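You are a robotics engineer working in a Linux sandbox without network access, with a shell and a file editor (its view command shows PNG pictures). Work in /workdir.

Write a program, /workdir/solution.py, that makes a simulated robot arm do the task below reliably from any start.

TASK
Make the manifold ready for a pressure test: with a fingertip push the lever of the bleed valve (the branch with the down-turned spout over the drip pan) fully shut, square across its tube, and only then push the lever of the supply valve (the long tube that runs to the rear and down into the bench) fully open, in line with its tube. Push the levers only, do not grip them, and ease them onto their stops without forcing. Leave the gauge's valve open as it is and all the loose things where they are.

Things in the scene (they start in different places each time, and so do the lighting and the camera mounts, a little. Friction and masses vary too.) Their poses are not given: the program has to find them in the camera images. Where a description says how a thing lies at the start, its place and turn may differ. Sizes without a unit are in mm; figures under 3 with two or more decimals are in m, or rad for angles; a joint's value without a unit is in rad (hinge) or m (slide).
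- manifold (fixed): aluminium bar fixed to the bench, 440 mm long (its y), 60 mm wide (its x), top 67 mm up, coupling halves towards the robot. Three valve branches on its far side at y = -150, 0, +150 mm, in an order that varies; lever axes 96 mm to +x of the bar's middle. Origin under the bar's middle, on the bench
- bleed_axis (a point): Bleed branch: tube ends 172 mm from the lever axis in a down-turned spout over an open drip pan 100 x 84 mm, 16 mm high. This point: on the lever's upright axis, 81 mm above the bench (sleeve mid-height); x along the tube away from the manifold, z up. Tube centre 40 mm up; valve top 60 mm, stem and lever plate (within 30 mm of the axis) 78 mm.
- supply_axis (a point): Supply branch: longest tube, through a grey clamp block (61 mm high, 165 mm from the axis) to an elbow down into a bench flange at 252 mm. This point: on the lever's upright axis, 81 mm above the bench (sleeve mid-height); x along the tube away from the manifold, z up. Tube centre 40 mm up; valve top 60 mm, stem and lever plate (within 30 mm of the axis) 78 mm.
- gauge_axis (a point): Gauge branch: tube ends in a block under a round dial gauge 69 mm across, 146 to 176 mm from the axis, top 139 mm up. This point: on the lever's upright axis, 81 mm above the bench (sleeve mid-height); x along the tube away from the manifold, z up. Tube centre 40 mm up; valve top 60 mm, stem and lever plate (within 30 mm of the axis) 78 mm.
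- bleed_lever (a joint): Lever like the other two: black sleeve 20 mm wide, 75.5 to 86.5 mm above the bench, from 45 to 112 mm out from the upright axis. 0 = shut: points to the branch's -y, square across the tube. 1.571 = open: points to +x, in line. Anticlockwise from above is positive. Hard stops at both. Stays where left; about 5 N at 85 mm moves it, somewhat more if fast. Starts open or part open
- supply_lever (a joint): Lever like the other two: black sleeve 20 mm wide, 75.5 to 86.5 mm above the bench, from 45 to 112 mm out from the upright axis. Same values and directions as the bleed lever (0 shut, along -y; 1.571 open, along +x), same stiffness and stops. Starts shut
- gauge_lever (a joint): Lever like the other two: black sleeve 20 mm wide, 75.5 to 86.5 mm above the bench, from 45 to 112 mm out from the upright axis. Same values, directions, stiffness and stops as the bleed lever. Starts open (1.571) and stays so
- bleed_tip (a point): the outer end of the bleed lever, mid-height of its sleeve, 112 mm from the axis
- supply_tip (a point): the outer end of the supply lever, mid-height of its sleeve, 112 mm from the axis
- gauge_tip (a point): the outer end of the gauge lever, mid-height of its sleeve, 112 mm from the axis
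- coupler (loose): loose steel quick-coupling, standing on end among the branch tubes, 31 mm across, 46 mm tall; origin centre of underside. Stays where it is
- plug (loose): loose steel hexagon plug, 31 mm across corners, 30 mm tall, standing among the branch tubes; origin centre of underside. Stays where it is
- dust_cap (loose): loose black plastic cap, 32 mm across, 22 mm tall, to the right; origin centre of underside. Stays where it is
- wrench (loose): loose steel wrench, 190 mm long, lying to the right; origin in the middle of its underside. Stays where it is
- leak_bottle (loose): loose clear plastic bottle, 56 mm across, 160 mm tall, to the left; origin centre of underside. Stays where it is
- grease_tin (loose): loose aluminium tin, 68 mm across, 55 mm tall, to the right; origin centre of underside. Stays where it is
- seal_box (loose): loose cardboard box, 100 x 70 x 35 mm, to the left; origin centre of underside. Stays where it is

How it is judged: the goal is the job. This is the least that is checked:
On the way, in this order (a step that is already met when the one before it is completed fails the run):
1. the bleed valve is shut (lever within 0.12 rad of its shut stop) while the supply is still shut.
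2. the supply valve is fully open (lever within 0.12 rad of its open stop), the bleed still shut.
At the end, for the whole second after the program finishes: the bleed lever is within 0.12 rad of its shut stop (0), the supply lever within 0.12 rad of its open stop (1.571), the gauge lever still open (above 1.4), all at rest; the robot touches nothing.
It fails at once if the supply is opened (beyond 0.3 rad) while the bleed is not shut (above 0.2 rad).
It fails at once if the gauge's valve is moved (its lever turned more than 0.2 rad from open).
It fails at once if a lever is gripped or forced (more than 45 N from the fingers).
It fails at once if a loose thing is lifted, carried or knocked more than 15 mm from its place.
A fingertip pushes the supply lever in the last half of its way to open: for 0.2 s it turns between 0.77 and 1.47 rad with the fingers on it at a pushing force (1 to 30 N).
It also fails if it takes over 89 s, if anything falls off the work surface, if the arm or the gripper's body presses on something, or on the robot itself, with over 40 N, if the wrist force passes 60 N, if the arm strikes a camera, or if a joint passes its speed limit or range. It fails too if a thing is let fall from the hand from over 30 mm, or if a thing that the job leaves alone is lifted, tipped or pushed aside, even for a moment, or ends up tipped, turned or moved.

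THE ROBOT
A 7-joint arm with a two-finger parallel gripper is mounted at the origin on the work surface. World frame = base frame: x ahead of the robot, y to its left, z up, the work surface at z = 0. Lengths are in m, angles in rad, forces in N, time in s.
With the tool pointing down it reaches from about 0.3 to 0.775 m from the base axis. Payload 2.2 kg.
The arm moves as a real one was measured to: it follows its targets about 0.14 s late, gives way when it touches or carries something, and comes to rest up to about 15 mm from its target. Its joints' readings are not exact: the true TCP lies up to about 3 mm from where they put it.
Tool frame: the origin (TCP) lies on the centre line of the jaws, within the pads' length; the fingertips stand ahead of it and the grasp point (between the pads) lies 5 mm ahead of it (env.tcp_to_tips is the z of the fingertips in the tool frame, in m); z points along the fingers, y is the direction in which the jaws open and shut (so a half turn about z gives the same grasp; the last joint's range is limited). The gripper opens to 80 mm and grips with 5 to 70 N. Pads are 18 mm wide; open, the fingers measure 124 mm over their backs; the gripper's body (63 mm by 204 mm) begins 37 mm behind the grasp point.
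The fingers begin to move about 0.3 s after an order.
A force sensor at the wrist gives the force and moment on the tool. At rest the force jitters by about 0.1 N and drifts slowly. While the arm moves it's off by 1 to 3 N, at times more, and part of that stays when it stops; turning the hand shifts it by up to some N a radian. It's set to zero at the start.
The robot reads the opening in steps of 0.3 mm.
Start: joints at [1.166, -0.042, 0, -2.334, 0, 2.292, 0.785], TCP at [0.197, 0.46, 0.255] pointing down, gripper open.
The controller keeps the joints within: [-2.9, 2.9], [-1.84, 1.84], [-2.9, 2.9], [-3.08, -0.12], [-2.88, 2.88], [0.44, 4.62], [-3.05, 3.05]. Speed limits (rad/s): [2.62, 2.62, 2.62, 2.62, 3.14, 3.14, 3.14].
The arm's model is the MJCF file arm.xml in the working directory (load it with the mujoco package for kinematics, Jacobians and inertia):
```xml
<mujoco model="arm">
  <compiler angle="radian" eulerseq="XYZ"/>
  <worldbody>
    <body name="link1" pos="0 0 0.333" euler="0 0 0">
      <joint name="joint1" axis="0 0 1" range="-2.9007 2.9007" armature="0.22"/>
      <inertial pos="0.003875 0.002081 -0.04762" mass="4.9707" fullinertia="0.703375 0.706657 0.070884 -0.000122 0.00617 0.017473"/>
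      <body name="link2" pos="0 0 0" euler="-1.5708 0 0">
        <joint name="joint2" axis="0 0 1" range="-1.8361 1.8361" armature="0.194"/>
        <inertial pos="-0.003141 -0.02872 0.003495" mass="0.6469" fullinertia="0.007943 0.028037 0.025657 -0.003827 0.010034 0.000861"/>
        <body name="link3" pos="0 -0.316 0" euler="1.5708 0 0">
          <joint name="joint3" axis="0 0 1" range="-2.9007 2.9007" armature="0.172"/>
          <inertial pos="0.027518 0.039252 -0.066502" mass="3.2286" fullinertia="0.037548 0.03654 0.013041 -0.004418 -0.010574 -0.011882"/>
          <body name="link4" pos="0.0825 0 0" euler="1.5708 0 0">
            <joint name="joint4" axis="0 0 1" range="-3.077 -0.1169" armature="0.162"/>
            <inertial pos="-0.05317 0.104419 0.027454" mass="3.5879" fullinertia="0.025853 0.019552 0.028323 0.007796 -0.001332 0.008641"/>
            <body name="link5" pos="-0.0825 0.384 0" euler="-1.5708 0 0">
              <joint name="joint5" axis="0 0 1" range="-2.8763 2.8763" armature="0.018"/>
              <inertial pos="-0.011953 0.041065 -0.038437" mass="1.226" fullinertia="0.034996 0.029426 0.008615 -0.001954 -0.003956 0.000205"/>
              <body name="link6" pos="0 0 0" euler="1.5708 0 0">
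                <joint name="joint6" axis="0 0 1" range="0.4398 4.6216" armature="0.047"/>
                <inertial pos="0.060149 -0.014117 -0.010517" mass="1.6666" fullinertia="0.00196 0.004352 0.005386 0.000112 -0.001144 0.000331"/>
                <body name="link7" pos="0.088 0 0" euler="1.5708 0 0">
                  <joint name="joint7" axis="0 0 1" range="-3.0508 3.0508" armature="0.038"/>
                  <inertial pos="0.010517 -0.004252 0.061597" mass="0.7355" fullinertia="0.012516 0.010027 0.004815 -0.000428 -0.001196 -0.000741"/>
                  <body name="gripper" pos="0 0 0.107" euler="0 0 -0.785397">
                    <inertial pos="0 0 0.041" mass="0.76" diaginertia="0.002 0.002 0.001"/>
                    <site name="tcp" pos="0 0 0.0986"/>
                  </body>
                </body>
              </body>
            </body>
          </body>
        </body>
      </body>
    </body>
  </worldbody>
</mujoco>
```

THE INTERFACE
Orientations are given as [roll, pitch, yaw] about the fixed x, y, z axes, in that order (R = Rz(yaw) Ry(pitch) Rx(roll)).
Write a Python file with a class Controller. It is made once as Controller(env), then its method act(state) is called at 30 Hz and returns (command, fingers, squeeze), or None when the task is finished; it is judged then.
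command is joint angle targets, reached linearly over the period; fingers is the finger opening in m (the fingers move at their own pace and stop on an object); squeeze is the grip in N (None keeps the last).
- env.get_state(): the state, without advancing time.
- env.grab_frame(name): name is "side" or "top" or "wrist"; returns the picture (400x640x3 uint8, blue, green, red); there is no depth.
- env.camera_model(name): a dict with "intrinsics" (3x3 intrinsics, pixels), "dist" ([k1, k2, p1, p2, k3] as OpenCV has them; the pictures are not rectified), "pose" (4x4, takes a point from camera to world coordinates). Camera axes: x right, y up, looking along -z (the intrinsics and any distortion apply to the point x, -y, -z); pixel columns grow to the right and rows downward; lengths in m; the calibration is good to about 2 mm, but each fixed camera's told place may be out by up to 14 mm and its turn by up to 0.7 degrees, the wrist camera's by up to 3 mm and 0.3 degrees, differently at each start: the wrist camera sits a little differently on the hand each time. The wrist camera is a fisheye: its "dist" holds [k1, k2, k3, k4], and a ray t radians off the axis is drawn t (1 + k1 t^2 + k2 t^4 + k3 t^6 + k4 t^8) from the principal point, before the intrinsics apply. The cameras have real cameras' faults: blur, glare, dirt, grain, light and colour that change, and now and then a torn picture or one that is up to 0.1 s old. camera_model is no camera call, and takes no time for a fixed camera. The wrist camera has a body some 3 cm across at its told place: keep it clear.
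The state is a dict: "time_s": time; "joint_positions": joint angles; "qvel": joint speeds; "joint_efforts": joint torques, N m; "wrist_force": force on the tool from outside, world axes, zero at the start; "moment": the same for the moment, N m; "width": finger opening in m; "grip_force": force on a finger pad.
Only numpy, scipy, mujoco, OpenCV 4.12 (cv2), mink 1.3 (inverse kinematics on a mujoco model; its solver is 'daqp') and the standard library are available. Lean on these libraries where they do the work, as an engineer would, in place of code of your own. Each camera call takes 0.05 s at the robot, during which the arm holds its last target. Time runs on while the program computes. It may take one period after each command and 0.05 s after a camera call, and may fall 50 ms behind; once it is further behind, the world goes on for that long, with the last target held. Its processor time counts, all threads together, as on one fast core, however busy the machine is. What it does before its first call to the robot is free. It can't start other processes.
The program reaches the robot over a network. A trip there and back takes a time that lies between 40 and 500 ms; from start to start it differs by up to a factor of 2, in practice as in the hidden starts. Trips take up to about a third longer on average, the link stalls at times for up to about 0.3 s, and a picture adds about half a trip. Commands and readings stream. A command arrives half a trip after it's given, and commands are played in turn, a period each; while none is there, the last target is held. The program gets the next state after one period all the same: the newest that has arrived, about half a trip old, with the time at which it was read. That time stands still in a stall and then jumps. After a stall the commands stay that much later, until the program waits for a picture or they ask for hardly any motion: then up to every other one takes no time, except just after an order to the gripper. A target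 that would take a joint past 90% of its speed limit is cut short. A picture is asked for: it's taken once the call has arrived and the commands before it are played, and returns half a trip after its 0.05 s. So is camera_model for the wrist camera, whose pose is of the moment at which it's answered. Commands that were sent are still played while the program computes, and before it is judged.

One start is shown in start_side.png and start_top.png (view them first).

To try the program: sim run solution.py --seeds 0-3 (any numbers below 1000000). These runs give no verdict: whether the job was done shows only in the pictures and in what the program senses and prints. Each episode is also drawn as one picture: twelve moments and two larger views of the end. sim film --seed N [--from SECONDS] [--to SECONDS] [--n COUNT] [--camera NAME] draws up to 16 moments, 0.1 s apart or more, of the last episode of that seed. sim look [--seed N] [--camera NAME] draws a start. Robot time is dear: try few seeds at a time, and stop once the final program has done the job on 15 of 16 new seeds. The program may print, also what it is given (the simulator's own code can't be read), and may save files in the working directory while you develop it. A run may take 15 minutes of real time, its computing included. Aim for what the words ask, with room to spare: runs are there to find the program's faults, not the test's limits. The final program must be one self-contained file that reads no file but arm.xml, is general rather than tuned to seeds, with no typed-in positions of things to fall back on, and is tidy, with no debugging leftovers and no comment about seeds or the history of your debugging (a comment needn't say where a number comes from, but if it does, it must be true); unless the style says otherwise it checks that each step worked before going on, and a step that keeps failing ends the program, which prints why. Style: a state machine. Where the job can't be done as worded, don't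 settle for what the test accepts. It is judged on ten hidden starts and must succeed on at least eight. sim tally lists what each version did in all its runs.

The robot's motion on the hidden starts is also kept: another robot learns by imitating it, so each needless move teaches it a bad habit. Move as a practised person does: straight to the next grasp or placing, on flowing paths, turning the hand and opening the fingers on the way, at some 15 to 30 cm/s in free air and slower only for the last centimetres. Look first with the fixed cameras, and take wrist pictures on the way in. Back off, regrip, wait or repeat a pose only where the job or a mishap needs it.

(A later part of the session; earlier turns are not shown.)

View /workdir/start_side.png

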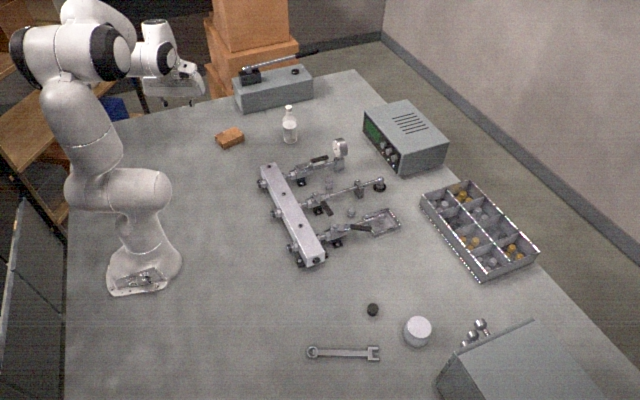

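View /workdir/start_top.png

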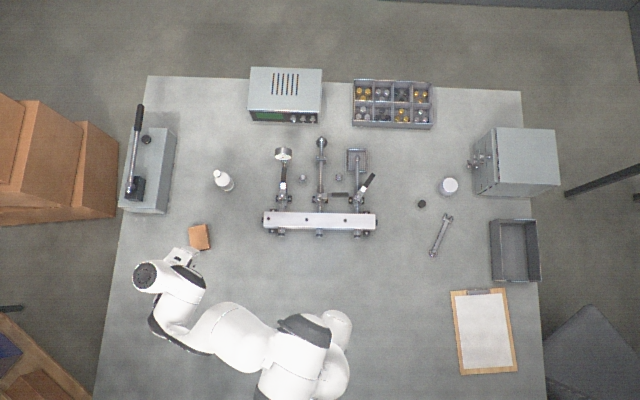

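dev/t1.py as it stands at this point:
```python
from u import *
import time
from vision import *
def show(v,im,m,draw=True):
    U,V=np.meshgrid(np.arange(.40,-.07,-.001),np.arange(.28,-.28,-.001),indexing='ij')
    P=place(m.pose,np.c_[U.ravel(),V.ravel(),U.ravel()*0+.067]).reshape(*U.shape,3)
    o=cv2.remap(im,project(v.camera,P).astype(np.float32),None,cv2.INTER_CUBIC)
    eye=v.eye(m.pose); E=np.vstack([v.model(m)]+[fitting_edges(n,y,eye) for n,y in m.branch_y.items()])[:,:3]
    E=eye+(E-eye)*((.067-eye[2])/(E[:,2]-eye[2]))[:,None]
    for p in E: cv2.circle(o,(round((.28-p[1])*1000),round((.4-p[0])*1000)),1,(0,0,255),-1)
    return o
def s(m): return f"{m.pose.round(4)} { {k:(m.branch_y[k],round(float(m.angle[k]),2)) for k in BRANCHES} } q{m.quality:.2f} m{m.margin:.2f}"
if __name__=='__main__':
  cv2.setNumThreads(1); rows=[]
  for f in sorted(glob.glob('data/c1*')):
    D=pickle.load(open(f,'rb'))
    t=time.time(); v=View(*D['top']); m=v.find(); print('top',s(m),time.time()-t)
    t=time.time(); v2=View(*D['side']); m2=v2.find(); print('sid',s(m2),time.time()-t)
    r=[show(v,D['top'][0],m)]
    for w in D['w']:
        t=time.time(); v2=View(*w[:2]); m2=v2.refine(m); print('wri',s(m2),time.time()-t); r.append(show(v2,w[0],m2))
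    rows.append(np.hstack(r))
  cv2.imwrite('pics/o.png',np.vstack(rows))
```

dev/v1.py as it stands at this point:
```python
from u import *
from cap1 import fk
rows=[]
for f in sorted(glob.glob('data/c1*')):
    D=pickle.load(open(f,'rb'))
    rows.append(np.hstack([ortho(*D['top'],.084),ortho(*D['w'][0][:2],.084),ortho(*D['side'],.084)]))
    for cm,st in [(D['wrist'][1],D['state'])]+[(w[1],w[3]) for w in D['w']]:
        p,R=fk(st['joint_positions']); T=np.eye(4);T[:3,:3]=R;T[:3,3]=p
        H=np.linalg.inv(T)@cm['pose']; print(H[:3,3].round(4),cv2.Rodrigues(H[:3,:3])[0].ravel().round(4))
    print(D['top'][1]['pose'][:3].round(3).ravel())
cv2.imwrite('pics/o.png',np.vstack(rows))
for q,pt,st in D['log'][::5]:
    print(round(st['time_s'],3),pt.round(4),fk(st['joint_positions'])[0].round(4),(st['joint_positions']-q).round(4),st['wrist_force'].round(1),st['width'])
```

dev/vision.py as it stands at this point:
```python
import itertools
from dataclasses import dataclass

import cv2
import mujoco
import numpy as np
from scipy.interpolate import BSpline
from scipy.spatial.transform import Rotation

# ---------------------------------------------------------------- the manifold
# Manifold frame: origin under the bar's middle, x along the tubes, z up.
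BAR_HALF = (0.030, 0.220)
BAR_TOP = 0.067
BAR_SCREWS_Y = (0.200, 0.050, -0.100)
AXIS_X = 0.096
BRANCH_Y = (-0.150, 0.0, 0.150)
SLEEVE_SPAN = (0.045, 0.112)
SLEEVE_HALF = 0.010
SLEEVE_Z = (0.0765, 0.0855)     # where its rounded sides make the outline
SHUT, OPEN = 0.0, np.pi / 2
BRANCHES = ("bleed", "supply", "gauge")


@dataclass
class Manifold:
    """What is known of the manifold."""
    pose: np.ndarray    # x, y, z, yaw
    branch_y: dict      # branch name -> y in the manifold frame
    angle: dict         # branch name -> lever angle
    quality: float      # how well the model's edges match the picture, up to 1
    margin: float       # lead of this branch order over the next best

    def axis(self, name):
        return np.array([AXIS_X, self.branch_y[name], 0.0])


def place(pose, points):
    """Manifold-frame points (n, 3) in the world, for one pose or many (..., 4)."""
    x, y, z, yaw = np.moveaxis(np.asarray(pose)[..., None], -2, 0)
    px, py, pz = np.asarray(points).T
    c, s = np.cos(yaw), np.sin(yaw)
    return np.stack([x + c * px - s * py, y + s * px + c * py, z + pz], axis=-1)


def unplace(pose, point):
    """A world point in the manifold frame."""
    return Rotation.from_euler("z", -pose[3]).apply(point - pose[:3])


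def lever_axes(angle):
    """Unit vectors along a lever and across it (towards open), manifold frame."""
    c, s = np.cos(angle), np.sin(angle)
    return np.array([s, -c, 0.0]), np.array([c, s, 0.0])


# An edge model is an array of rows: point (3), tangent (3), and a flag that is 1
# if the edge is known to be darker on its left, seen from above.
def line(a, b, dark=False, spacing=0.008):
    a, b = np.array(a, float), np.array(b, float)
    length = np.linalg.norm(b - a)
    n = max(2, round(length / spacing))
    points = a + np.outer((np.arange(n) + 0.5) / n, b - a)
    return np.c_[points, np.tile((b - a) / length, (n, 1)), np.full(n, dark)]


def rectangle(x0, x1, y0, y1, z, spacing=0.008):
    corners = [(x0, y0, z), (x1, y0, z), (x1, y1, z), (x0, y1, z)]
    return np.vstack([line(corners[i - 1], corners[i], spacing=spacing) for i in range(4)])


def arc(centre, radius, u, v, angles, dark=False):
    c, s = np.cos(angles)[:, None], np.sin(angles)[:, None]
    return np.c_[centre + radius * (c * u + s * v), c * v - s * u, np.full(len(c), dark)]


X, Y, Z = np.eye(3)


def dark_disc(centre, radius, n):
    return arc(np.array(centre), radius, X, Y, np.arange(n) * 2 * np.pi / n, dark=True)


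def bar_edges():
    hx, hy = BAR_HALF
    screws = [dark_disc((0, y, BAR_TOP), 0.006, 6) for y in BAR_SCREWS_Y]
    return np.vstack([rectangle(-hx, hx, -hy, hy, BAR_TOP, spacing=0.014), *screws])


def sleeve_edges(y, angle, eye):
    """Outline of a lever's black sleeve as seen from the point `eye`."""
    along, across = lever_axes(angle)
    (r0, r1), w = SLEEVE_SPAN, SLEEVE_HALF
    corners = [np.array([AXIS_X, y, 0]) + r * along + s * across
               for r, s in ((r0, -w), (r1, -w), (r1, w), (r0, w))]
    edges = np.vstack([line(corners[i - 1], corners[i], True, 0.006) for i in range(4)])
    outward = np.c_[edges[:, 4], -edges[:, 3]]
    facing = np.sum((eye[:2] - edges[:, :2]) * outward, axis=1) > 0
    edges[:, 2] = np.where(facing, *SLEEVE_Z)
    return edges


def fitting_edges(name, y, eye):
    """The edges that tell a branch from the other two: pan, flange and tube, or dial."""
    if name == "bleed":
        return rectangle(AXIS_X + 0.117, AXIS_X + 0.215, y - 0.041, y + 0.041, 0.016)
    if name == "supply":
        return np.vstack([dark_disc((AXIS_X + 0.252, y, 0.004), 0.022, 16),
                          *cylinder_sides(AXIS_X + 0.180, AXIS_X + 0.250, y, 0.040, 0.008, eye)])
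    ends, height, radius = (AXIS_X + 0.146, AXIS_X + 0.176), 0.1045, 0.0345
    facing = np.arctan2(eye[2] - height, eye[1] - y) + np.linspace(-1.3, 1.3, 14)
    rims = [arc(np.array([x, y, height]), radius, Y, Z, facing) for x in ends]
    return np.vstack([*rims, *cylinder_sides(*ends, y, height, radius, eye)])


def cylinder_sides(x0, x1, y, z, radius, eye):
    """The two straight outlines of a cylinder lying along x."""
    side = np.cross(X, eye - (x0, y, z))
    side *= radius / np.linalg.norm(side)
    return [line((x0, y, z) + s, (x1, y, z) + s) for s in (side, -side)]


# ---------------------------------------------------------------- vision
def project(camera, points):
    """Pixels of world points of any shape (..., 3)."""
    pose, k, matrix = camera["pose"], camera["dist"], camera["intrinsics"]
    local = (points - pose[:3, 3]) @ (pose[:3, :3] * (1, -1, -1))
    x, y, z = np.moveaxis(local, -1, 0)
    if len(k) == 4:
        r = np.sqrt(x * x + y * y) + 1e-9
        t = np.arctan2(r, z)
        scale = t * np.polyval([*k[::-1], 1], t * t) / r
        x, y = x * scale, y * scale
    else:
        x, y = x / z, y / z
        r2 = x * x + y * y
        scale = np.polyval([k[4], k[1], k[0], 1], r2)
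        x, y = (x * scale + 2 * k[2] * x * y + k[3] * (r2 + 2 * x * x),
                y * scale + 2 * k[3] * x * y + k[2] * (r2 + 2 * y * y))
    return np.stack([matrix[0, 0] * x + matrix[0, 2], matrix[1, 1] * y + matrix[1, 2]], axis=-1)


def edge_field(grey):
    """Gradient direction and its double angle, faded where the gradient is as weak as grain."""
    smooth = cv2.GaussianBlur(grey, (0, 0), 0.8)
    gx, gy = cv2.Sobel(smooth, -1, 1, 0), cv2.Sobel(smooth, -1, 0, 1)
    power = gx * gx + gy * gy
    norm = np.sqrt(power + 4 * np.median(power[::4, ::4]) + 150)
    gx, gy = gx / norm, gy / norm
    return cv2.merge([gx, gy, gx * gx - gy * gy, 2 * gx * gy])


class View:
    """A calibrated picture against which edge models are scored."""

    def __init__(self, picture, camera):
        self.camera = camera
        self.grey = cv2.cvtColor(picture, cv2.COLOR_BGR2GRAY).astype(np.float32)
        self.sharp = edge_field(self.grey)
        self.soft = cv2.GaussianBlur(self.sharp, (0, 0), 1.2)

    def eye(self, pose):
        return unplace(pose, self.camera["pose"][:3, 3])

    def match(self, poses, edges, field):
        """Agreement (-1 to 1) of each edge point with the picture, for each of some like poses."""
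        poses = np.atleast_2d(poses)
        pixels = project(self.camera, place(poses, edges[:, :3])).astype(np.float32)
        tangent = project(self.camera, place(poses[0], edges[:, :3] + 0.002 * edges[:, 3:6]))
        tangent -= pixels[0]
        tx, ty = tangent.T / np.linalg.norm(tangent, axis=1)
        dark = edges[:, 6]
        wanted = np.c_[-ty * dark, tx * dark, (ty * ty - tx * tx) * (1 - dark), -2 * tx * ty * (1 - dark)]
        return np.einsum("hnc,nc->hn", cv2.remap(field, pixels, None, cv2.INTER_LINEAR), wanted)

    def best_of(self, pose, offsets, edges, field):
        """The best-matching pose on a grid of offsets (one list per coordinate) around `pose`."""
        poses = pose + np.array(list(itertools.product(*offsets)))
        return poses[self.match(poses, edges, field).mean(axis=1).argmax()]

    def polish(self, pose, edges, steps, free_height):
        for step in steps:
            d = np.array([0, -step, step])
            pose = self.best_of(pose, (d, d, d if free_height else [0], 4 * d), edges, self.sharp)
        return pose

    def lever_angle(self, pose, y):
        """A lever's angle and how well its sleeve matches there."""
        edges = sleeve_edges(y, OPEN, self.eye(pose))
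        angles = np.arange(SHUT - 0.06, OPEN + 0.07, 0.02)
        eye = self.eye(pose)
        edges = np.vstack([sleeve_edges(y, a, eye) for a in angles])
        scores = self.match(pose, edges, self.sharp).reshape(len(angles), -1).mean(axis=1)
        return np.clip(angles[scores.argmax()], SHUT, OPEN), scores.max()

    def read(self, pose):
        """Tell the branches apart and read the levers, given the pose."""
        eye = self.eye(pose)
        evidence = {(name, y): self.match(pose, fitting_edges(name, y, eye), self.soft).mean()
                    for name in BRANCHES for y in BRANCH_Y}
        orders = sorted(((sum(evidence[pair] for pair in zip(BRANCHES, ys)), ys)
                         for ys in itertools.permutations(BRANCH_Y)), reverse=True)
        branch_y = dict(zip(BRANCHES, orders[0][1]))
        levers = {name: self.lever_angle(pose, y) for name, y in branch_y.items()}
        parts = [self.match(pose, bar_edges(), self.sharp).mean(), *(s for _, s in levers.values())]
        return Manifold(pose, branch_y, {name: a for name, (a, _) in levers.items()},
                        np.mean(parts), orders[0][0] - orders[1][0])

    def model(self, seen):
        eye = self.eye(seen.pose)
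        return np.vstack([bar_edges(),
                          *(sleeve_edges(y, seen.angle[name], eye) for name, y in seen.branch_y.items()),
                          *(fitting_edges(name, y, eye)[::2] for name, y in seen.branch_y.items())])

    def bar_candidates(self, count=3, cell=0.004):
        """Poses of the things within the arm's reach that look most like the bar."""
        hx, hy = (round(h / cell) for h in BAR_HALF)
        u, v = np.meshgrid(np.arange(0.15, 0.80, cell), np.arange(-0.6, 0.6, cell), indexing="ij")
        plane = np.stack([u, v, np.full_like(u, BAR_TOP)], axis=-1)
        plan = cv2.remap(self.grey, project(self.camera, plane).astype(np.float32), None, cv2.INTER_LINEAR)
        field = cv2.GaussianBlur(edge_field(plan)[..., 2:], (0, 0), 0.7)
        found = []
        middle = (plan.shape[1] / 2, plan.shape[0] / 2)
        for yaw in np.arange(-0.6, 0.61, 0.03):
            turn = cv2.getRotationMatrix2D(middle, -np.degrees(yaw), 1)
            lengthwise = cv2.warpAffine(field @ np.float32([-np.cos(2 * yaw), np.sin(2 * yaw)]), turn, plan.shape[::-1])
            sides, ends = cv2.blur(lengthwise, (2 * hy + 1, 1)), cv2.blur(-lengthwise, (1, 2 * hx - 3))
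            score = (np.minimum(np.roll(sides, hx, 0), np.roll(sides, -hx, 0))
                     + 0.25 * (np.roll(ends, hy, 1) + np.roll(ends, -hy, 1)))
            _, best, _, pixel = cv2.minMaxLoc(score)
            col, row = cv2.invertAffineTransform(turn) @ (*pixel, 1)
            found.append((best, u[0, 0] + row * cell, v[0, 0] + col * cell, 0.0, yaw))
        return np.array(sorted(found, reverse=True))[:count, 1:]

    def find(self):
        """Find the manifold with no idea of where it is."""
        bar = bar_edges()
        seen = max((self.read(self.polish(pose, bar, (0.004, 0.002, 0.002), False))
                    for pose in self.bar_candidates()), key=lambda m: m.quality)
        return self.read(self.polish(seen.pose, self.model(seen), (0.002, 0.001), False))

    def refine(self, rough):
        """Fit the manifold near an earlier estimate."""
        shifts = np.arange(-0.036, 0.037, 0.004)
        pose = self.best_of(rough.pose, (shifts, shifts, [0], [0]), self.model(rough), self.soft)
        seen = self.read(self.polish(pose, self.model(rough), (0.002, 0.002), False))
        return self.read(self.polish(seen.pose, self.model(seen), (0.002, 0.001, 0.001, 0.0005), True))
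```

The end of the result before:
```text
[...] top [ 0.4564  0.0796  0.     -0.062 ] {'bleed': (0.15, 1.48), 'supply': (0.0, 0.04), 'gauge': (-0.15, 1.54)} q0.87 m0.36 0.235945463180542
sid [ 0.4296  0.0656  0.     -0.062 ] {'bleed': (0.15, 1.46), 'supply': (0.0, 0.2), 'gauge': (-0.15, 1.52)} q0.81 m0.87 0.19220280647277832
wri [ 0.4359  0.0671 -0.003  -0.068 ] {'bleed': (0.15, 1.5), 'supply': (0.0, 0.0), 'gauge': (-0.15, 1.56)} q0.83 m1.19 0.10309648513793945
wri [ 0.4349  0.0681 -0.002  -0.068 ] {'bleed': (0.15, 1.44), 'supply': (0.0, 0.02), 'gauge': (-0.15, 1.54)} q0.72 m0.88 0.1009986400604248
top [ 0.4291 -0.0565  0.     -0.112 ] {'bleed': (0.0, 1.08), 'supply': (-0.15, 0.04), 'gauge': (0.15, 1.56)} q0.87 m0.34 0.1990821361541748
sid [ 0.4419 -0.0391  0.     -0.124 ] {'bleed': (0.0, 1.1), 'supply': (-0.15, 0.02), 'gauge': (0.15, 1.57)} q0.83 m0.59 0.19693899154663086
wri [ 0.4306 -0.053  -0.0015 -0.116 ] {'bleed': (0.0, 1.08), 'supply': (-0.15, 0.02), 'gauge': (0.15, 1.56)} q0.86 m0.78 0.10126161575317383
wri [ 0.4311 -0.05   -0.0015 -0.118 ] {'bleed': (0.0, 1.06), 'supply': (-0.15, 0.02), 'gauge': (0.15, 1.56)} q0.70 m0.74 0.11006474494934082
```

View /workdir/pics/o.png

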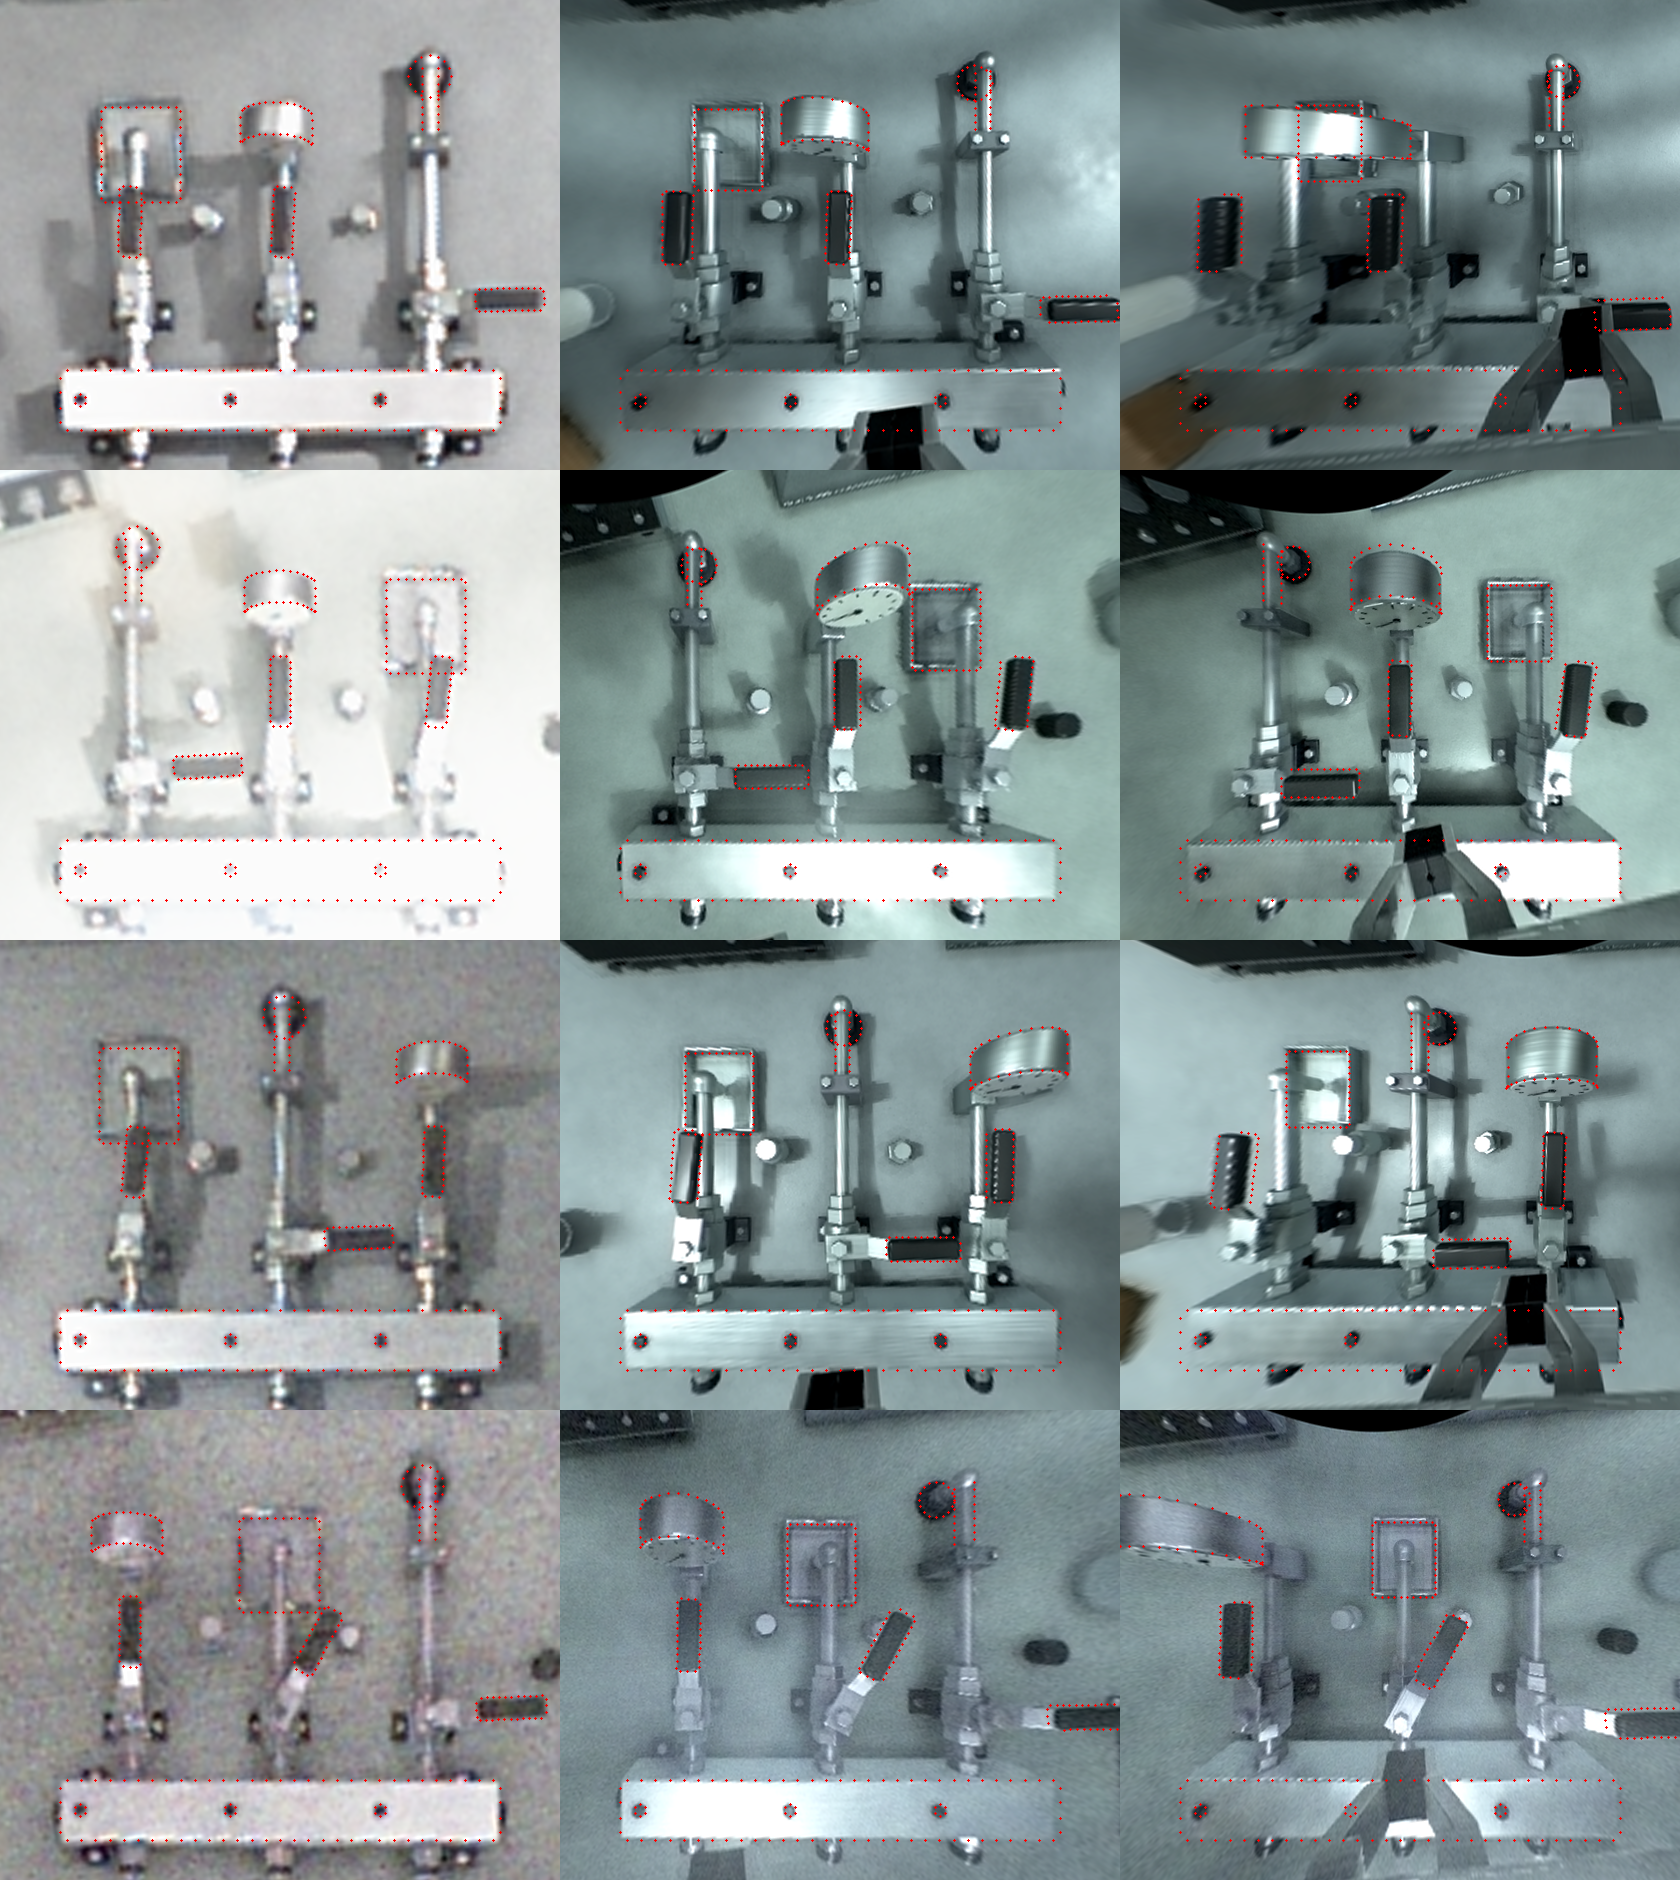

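```bash
cd /workdir; for s in $(seq 25 72); do f=$(sim look --seed $s --camera top | awk '{print $2}'); mv $f looks/top_$s.png; done
sed -i 's/AXIS_X + 0.117, AXIS_X + 0.215/AXIS_X + 0.119, AXIS_X + 0.217/' dev/vision.py
cat > dev/t2.py <<'E'
from t1 import *
cv2.setNumThreads(1)
D=pickle.load(open(sorted(glob.glob('data/c1*'))[2],'rb')); T=[]
for i in range(1,73):
    im=cv2.imread(f'looks/top_{i}.png'); v=View(im,D['top'][1]); m=v.find(); print(i,s(m))
    o=cv2.resize(show(v,im,m),None,fx=.4,fy=.4,interpolation=cv2.INTER_AREA)
    for n,y in m.branch_y.items(): cv2.putText(o,n[0].upper(),(int((.28-y)*400)-5,180),0,.6,(0,255,0),2)
    cv2.putText(o,str(i),(2,12),0,.45,(255,0,0),1); T.append(o)
cv2.imwrite('pics/o.png',np.vstack([np.hstack(T[i*8:i*8+8]) for i in range(9)]))
E
OMP_NUM_THREADS=1 python dev/t2.py
```

View /workdir/pics/o.png

```text
1 [0.4632 0.134  0.     0.222 ] {'bleed': (0.15, 1.08), 'supply': (-0.15, 0.0), 'gauge': (0.0, 1.54)} q0.87 m0.40
2 [ 0.4526 -0.0064  0.     -0.044 ] {'bleed': (0.0, 1.38), 'supply': (-0.15, 0.04), 'gauge': (0.15, 1.56)} q0.84 m0.25
3 [ 0.45  -0.047  0.    -0.016] {'bleed': (-0.15, 1.28), 'supply': (0.0, 0.06), 'gauge': (0.15, 1.56)} q0.90 m0.30
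4 [ 0.4671  0.0652  0.     -0.308 ] {'bleed': (0.15, 1.52), 'supply': (-0.15, 0.04), 'gauge': (0.0, 1.56)} q0.93 m0.56
5 [0.4538 0.1197 0.     0.056 ] {'bleed': (0.0, 1.24), 'supply': (0.15, 0.06), 'gauge': (-0.15, 1.52)} q0.87 m0.57
6 [ 0.4339 -0.0277  0.     -0.148 ] {'bleed': (0.0, 1.1), 'supply': (-0.15, 0.06), 'gauge': (0.15, 1.57)} q0.86 m0.27
7 [ 0.4554  0.0585  0.     -0.276 ] {'bleed': (-0.15, 1.2), 'supply': (0.0, 0.02), 'gauge': (0.15, 1.46)} q0.86 m0.48
8 [0.4208 0.1093 0.     0.2   ] {'bleed': (0.0, 1.3), 'supply': (-0.15, 0.04), 'gauge': (0.15, 1.57)} q0.92 m0.44
9 [ 0.4855 -0.0066  0.      0.048 ] {'bleed': (0.15, 1.38), 'supply': (0.0, 0.02), 'gauge': (-0.15, 1.57)} q0.83 m0.45
10 [ 0.4682  0.0196  0.     -0.04  ] {'bleed': (0.0, 1.0), 'supply': (-0.15, 0.04), 'gauge': (0.15, 1.54)} q0.85 m0.53
11 [ 0.4596 -0.0276  0.     -0.292 ] {'bleed': (-0.15, 1.48), 'supply': (0.15, 0.04), 'gauge': (0.0, 1.57)} q0.84 m0.26
12 [ 0.4275  0.1432  0.     -0.052 ] {'bleed': (0.15, 1.57), 'supply': (-0.15, 0.02), 'gauge': (0.0, 1.54)} q0.88 m0.60
13 [ 0.4563  0.0794  0.     -0.062 ] {'bleed': (0.15, 1.48), 'supply': (0.0, 0.04), 'gauge': (-0.15, 1.54)} q0.86 m0.38
14 [ 0.4572 -0.0231  0.      0.13  ] {'bleed': (0.0, 1.57), 'supply': (-0.15, 0.02), 'gauge': (0.15, 1.57)} q0.91 m0.37
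15 [ 0.4749  0.1144  0.     -0.158 ] {'bleed': (0.0, 1.28), 'supply': (0.15, 0.06), 'gauge': (-0.15, 1.57)} q0.90 m0.35
16 [ 0.4712  0.0382  0.     -0.054 ] {'bleed': (0.15, 1.08), 'supply': (-0.15, 0.04), 'gauge': (0.0, 1.56)} q0.89 m0.32
17 [ 0.4848 -0.0092  0.     -0.046 ] {'bleed': (-0.15, 1.3), 'supply': (0.15, 0.04), 'gauge': (0.0, 1.54)} q0.88 m0.34
18 [ 0.471  0.045  0.    -0.264] {'bleed': (-0.15, 1.36), 'supply': (0.15, 0.06), 'gauge': (0.0, 1.56)} q0.88 m0.26
19 [ 0.4571  0.0997  0.     -0.19  ] {'bleed': (0.15, 1.26), 'supply': (-0.15, 0.02), 'gauge': (0.0, 1.56)} q0.89 m0.43
20 [0.4932 0.0096 0.     0.07  ] {'bleed': (0.0, 0.96), 'supply': (-0.15, 0.04), 'gauge': (0.15, 1.56)} q0.92 m0.44
21 [ 0.4138  0.0521  0.     -0.112 ] {'bleed': (-0.15, 1.0), 'supply': (0.0, 0.06), 'gauge': (0.15, 1.44)} q0.87 m0.54
22 [0.4643 0.011  0.     0.208 ] {'bleed': (0.0, 1.08), 'supply': (0.15, 0.02), 'gauge': (-0.15, 1.44)} q0.79 m0.47
23 [ 0.4756  0.0402  0.     -0.21  ] {'bleed': (-0.15, 1.34), 'supply': (0.15, 0.02), 'gauge': (0.0, 1.57)} q0.85 m0.45
24 [0.4581 0.0269 0.     0.084 ] {'bleed': (0.15, 1.16), 'supply': (0.0, 0.04), 'gauge': (-0.15, 1.5)} q0.85 m0.57
25 [ 0.4944 -0.0295  0.     -0.11  ] {'bleed': (0.0, 1.42), 'supply': (-0.15, 0.0), 'gauge': (0.15, 1.56)} q0.89 m0.38
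26 [ 0.475  -0.0156  0.      0.128 ] {'bleed': (-0.15, 1.14), 'supply': (0.15, 0.06), 'gauge': (0.0, 1.54)} q0.88 m0.56
27 [ 0.5036  0.0475  0.     -0.1   ] {'bleed': (0.15, 1.14), 'supply': (-0.15, 0.02), 'gauge': (0.0, 1.56)} q0.83 m0.56
28 [ 0.4561  0.0714  0.     -0.376 ] {'bleed': (-0.15, 1.34), 'supply': (0.0, 0.02), 'gauge': (0.15, 1.54)} q0.91 m0.31
29 [ 0.4733  0.0568  0.     -0.132 ] {'bleed': (-0.15, 1.0), 'supply': (0.15, 0.06), 'gauge': (0.0, 1.57)} q0.92 m0.44
30 [0.452  0.0677 0.     0.094 ] {'bleed': (0.15, 1.44), 'supply': (0.0, 0.02), 'gauge': (-0.15, 1.56)} q0.84 m0.50
31 [ 0.4604 -0.016   0.      0.156 ] {'bleed': (-0.15, 0.98), 'supply': (0.0, 0.06), 'gauge': (0.15, 1.56)} q0.84 m0.45
32 [ 0.4926  0.0514  0.     -0.084 ] {'bleed': (0.0, 1.06), 'supply': (-0.15, 0.0), 'gauge': (0.15, 1.57)} q0.87 m0.32
33 [ 0.4966  0.0437  0.     -0.254 ] {'bleed': (-0.15, 1.26), 'supply': (0.0, 0.02), 'gauge': (0.15, 1.54)} q0.79 m0.16
34 [0.4064 0.1266 0.     0.14  ] {'bleed': (0.0, 1.0), 'supply': (0.15, 0.02), 'gauge': (-0.15, 1.56)} q0.86 m0.30
35 [ 0.4292 -0.0168  0.      0.176 ] {'bleed': (0.15, 1.38), 'supply': (0.0, 0.08), 'gauge': (-0.15, 1.52)} q0.84 m0.31
36 [0.4292 0.0488 0.     0.226 ] {'bleed': (-0.15, 1.2), 'supply': (0.15, 0.04), 'gauge': (0.0, 1.57)} q0.88 m0.36
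37 [0.4897 0.0729 0.     0.064 ] {'bleed': (0.0, 1.36), 'supply': (0.15, 0.06), 'gauge': (-0.15, 1.52)} q0.90 m0.50
38 [ 0.4802 -0.0225  0.     -0.098 ] {'bleed': (0.15, 1.26), 'supply': (-0.15, 0.02), 'gauge': (0.0, 1.57)} q0.88 m0.29
39 [ 0.478  0.021  0.    -0.036] {'bleed': (0.0, 1.57), 'supply': (-0.15, 0.04), 'gauge': (0.15, 1.56)} q0.85 m0.46
40 [ 0.4454  0.0245  0.     -0.354 ] {'bleed': (0.0, 1.42), 'supply': (0.15, 0.06), 'gauge': (-0.15, 1.52)} q0.91 m0.39
41 [0.4839 0.0585 0.     0.198 ] {'bleed': (-0.15, 1.36), 'supply': (0.15, 0.02), 'gauge': (0.0, 1.57)} q0.82 m0.44
42 [ 0.4481 -0.0195  0.      0.124 ] {'bleed': (0.15, 1.0), 'supply': (0.0, 0.02), 'gauge': (-0.15, 1.57)} q0.83 m0.44
43 [ 0.4545 -0.0053  0.      0.062 ] {'bleed': (0.15, 1.54), 'supply': (0.0, 0.04), 'gauge': (-0.15, 1.52)} q0.85 m0.48
44 [ 0.4386 -0.0068  0.      0.196 ] {'bleed': (-0.15, 1.48), 'supply': (0.0, 0.06), 'gauge': (0.15, 1.56)} q0.89 m0.36
45 [0.4465 0.0688 0.     0.136 ] {'bleed': (0.15, 1.5), 'supply': (-0.15, 0.04), 'gauge': (0.0, 1.54)} q0.88 m0.40
46 [ 0.474 -0.012  0.     0.024] {'bleed': (0.15, 1.06), 'supply': (0.0, 0.04), 'gauge': (-0.15, 1.54)} q0.88 m0.48
47 [ 0.4888  0.0685  0.     -0.174 ] {'bleed': (0.15, 1.42), 'supply': (-0.15, 0.06), 'gauge': (0.0, 1.56)} q0.84 m0.57
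48 [0.4674 0.0711 0.     0.208 ] {'bleed': (0.15, 1.4), 'supply': (0.0, 0.04), 'gauge': (-0.15, 1.48)} q0.86 m0.44
49 [ 0.4646  0.0759  0.     -0.024 ] {'bleed': (0.0, 1.38), 'supply': (0.15, 0.02), 'gauge': (-0.15, 1.54)} q0.90 m0.46
50 [0.4683 0.1408 0.     0.206 ] {'bleed': (-0.15, 0.94), 'supply': (0.0, 0.04), 'gauge': (0.15, 1.57)} q0.84 m0.31
51 [ 0.4695 -0.0326  0.     -0.232 ] {'bleed': (-0.15, 1.52), 'supply': (0.0, 0.02), 'gauge': (0.15, 1.56)} q0.87 m0.43
52 [ 0.4257  0.0486  0.     -0.136 ] {'bleed': (0.15, 1.3), 'supply': (-0.15, 0.06), 'gauge': (0.0, 1.54)} q0.89 m0.26
53 [0.4408 0.1284 0.     0.354 ] {'bleed': (0.15, 1.4), 'supply': (0.0, 0.0), 'gauge': (-0.15, 1.52)} q0.86 m0.37
54 [ 0.4988  0.0063  0.     -0.088 ] {'bleed': (0.15, 1.56), 'supply': (-0.15, 0.04), 'gauge': (0.0, 1.57)} q0.89 m0.53
55 [ 0.4462  0.1034  0.     -0.11  ] {'bleed': (-0.15, 1.28), 'supply': (0.0, 0.04), 'gauge': (0.15, 1.52)} q0.86 m0.38
56 [ 0.4717 -0.0379  0.      0.196 ] {'bleed': (0.0, 1.08), 'supply': (-0.15, 0.02), 'gauge': (0.15, 1.56)} q0.88 m0.22
57 [ 0.4849  0.0156  0.     -0.016 ] {'bleed': (0.15, 1.12), 'supply': (0.0, 0.04), 'gauge': (-0.15, 1.54)} q0.87 m0.55
58 [ 0.4669  0.0458  0.     -0.424 ] {'bleed': (0.0, 1.5), 'supply': (-0.15, 0.04), 'gauge': (0.15, 1.52)} q0.90 m0.53
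59 [ 0.4327  0.0629  0.     -0.028 ] {'bleed': (0.15, 1.12), 'supply': (0.0, 0.04), 'gauge': (-0.15, 1.48)} q0.86 m0.43
60 [ 0.4491 -0.0452  0.      0.174 ] {'bleed': (-0.15, 1.22), 'supply': (0.15, 0.02), 'gauge': (0.0, 1.57)} q0.87 m0.58
61 [0.4453 0.057  0.     0.138 ] {'bleed': (0.15, 0.96), 'supply': (0.0, 0.02), 'gauge': (-0.15, 1.38)} q0.82 m0.44
62 [0.4373 0.0958 0.     0.032 ] {'bleed': (0.15, 1.24), 'supply': (-0.15, 0.04), 'gauge': (0.0, 1.57)} q0.92 m0.34
63 [0.4746 0.0779 0.     0.038 ] {'bleed': (0.0, 0.98), 'supply': (0.15, 0.06), 'gauge': (-0.15, 1.5)} q0.89 m0.27
64 [ 0.456  0.034  0.    -0.008] {'bleed': (-0.15, 1.32), 'supply': (0.15, 0.06), 'gauge': (0.0, 1.52)} q0.87 m0.23
65 [ 0.4206  0.0547  0.     -0.054 ] {'bleed': (-0.15, 1.22), 'supply': (0.0, 0.06), 'gauge': (0.15, 1.57)} q0.74 m0.29
66 [0.4828 0.0203 0.     0.056 ] {'bleed': (0.0, 1.12), 'supply': (-0.15, 0.04), 'gauge': (0.15, 1.57)} q0.84 m0.24
67 [ 0.4336 -0.0444  0.     -0.24  ] {'bleed': (0.0, 1.2), 'supply': (-0.15, 0.02), 'gauge': (0.15, 1.56)} q0.85 m0.37
68 [0.4857 0.0612 0.     0.092 ] {'bleed': (0.0, 1.32), 'supply': (0.15, 0.06), 'gauge': (-0.15, 1.54)} q0.89 m0.42
69 [0.5014 0.0208 0.     0.022 ] {'bleed': (-0.15, 1.38), 'supply': (0.15, 0.02), 'gauge': (0.0, 1.54)} q0.84 m0.42
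70 [0.4748 0.0623 0.     0.084 ] {'bleed': (-0.15, 1.02), 'supply': (0.0, 0.0), 'gauge': (0.15, 1.57)} q0.86 m0.54
71 [0.4736 0.0117 0.     0.136 ] {'bleed': (0.0, 1.5), 'supply': (-0.15, 0.04), 'gauge': (0.15, 1.56)} q0.86 m0.45
72 [ 0.4303 -0.0464  0.     -0.204 ] {'bleed': (0.0, 1.24), 'supply': (-0.15, 0.02), 'gauge': (0.15, 1.57)} q0.83 m0.27
```

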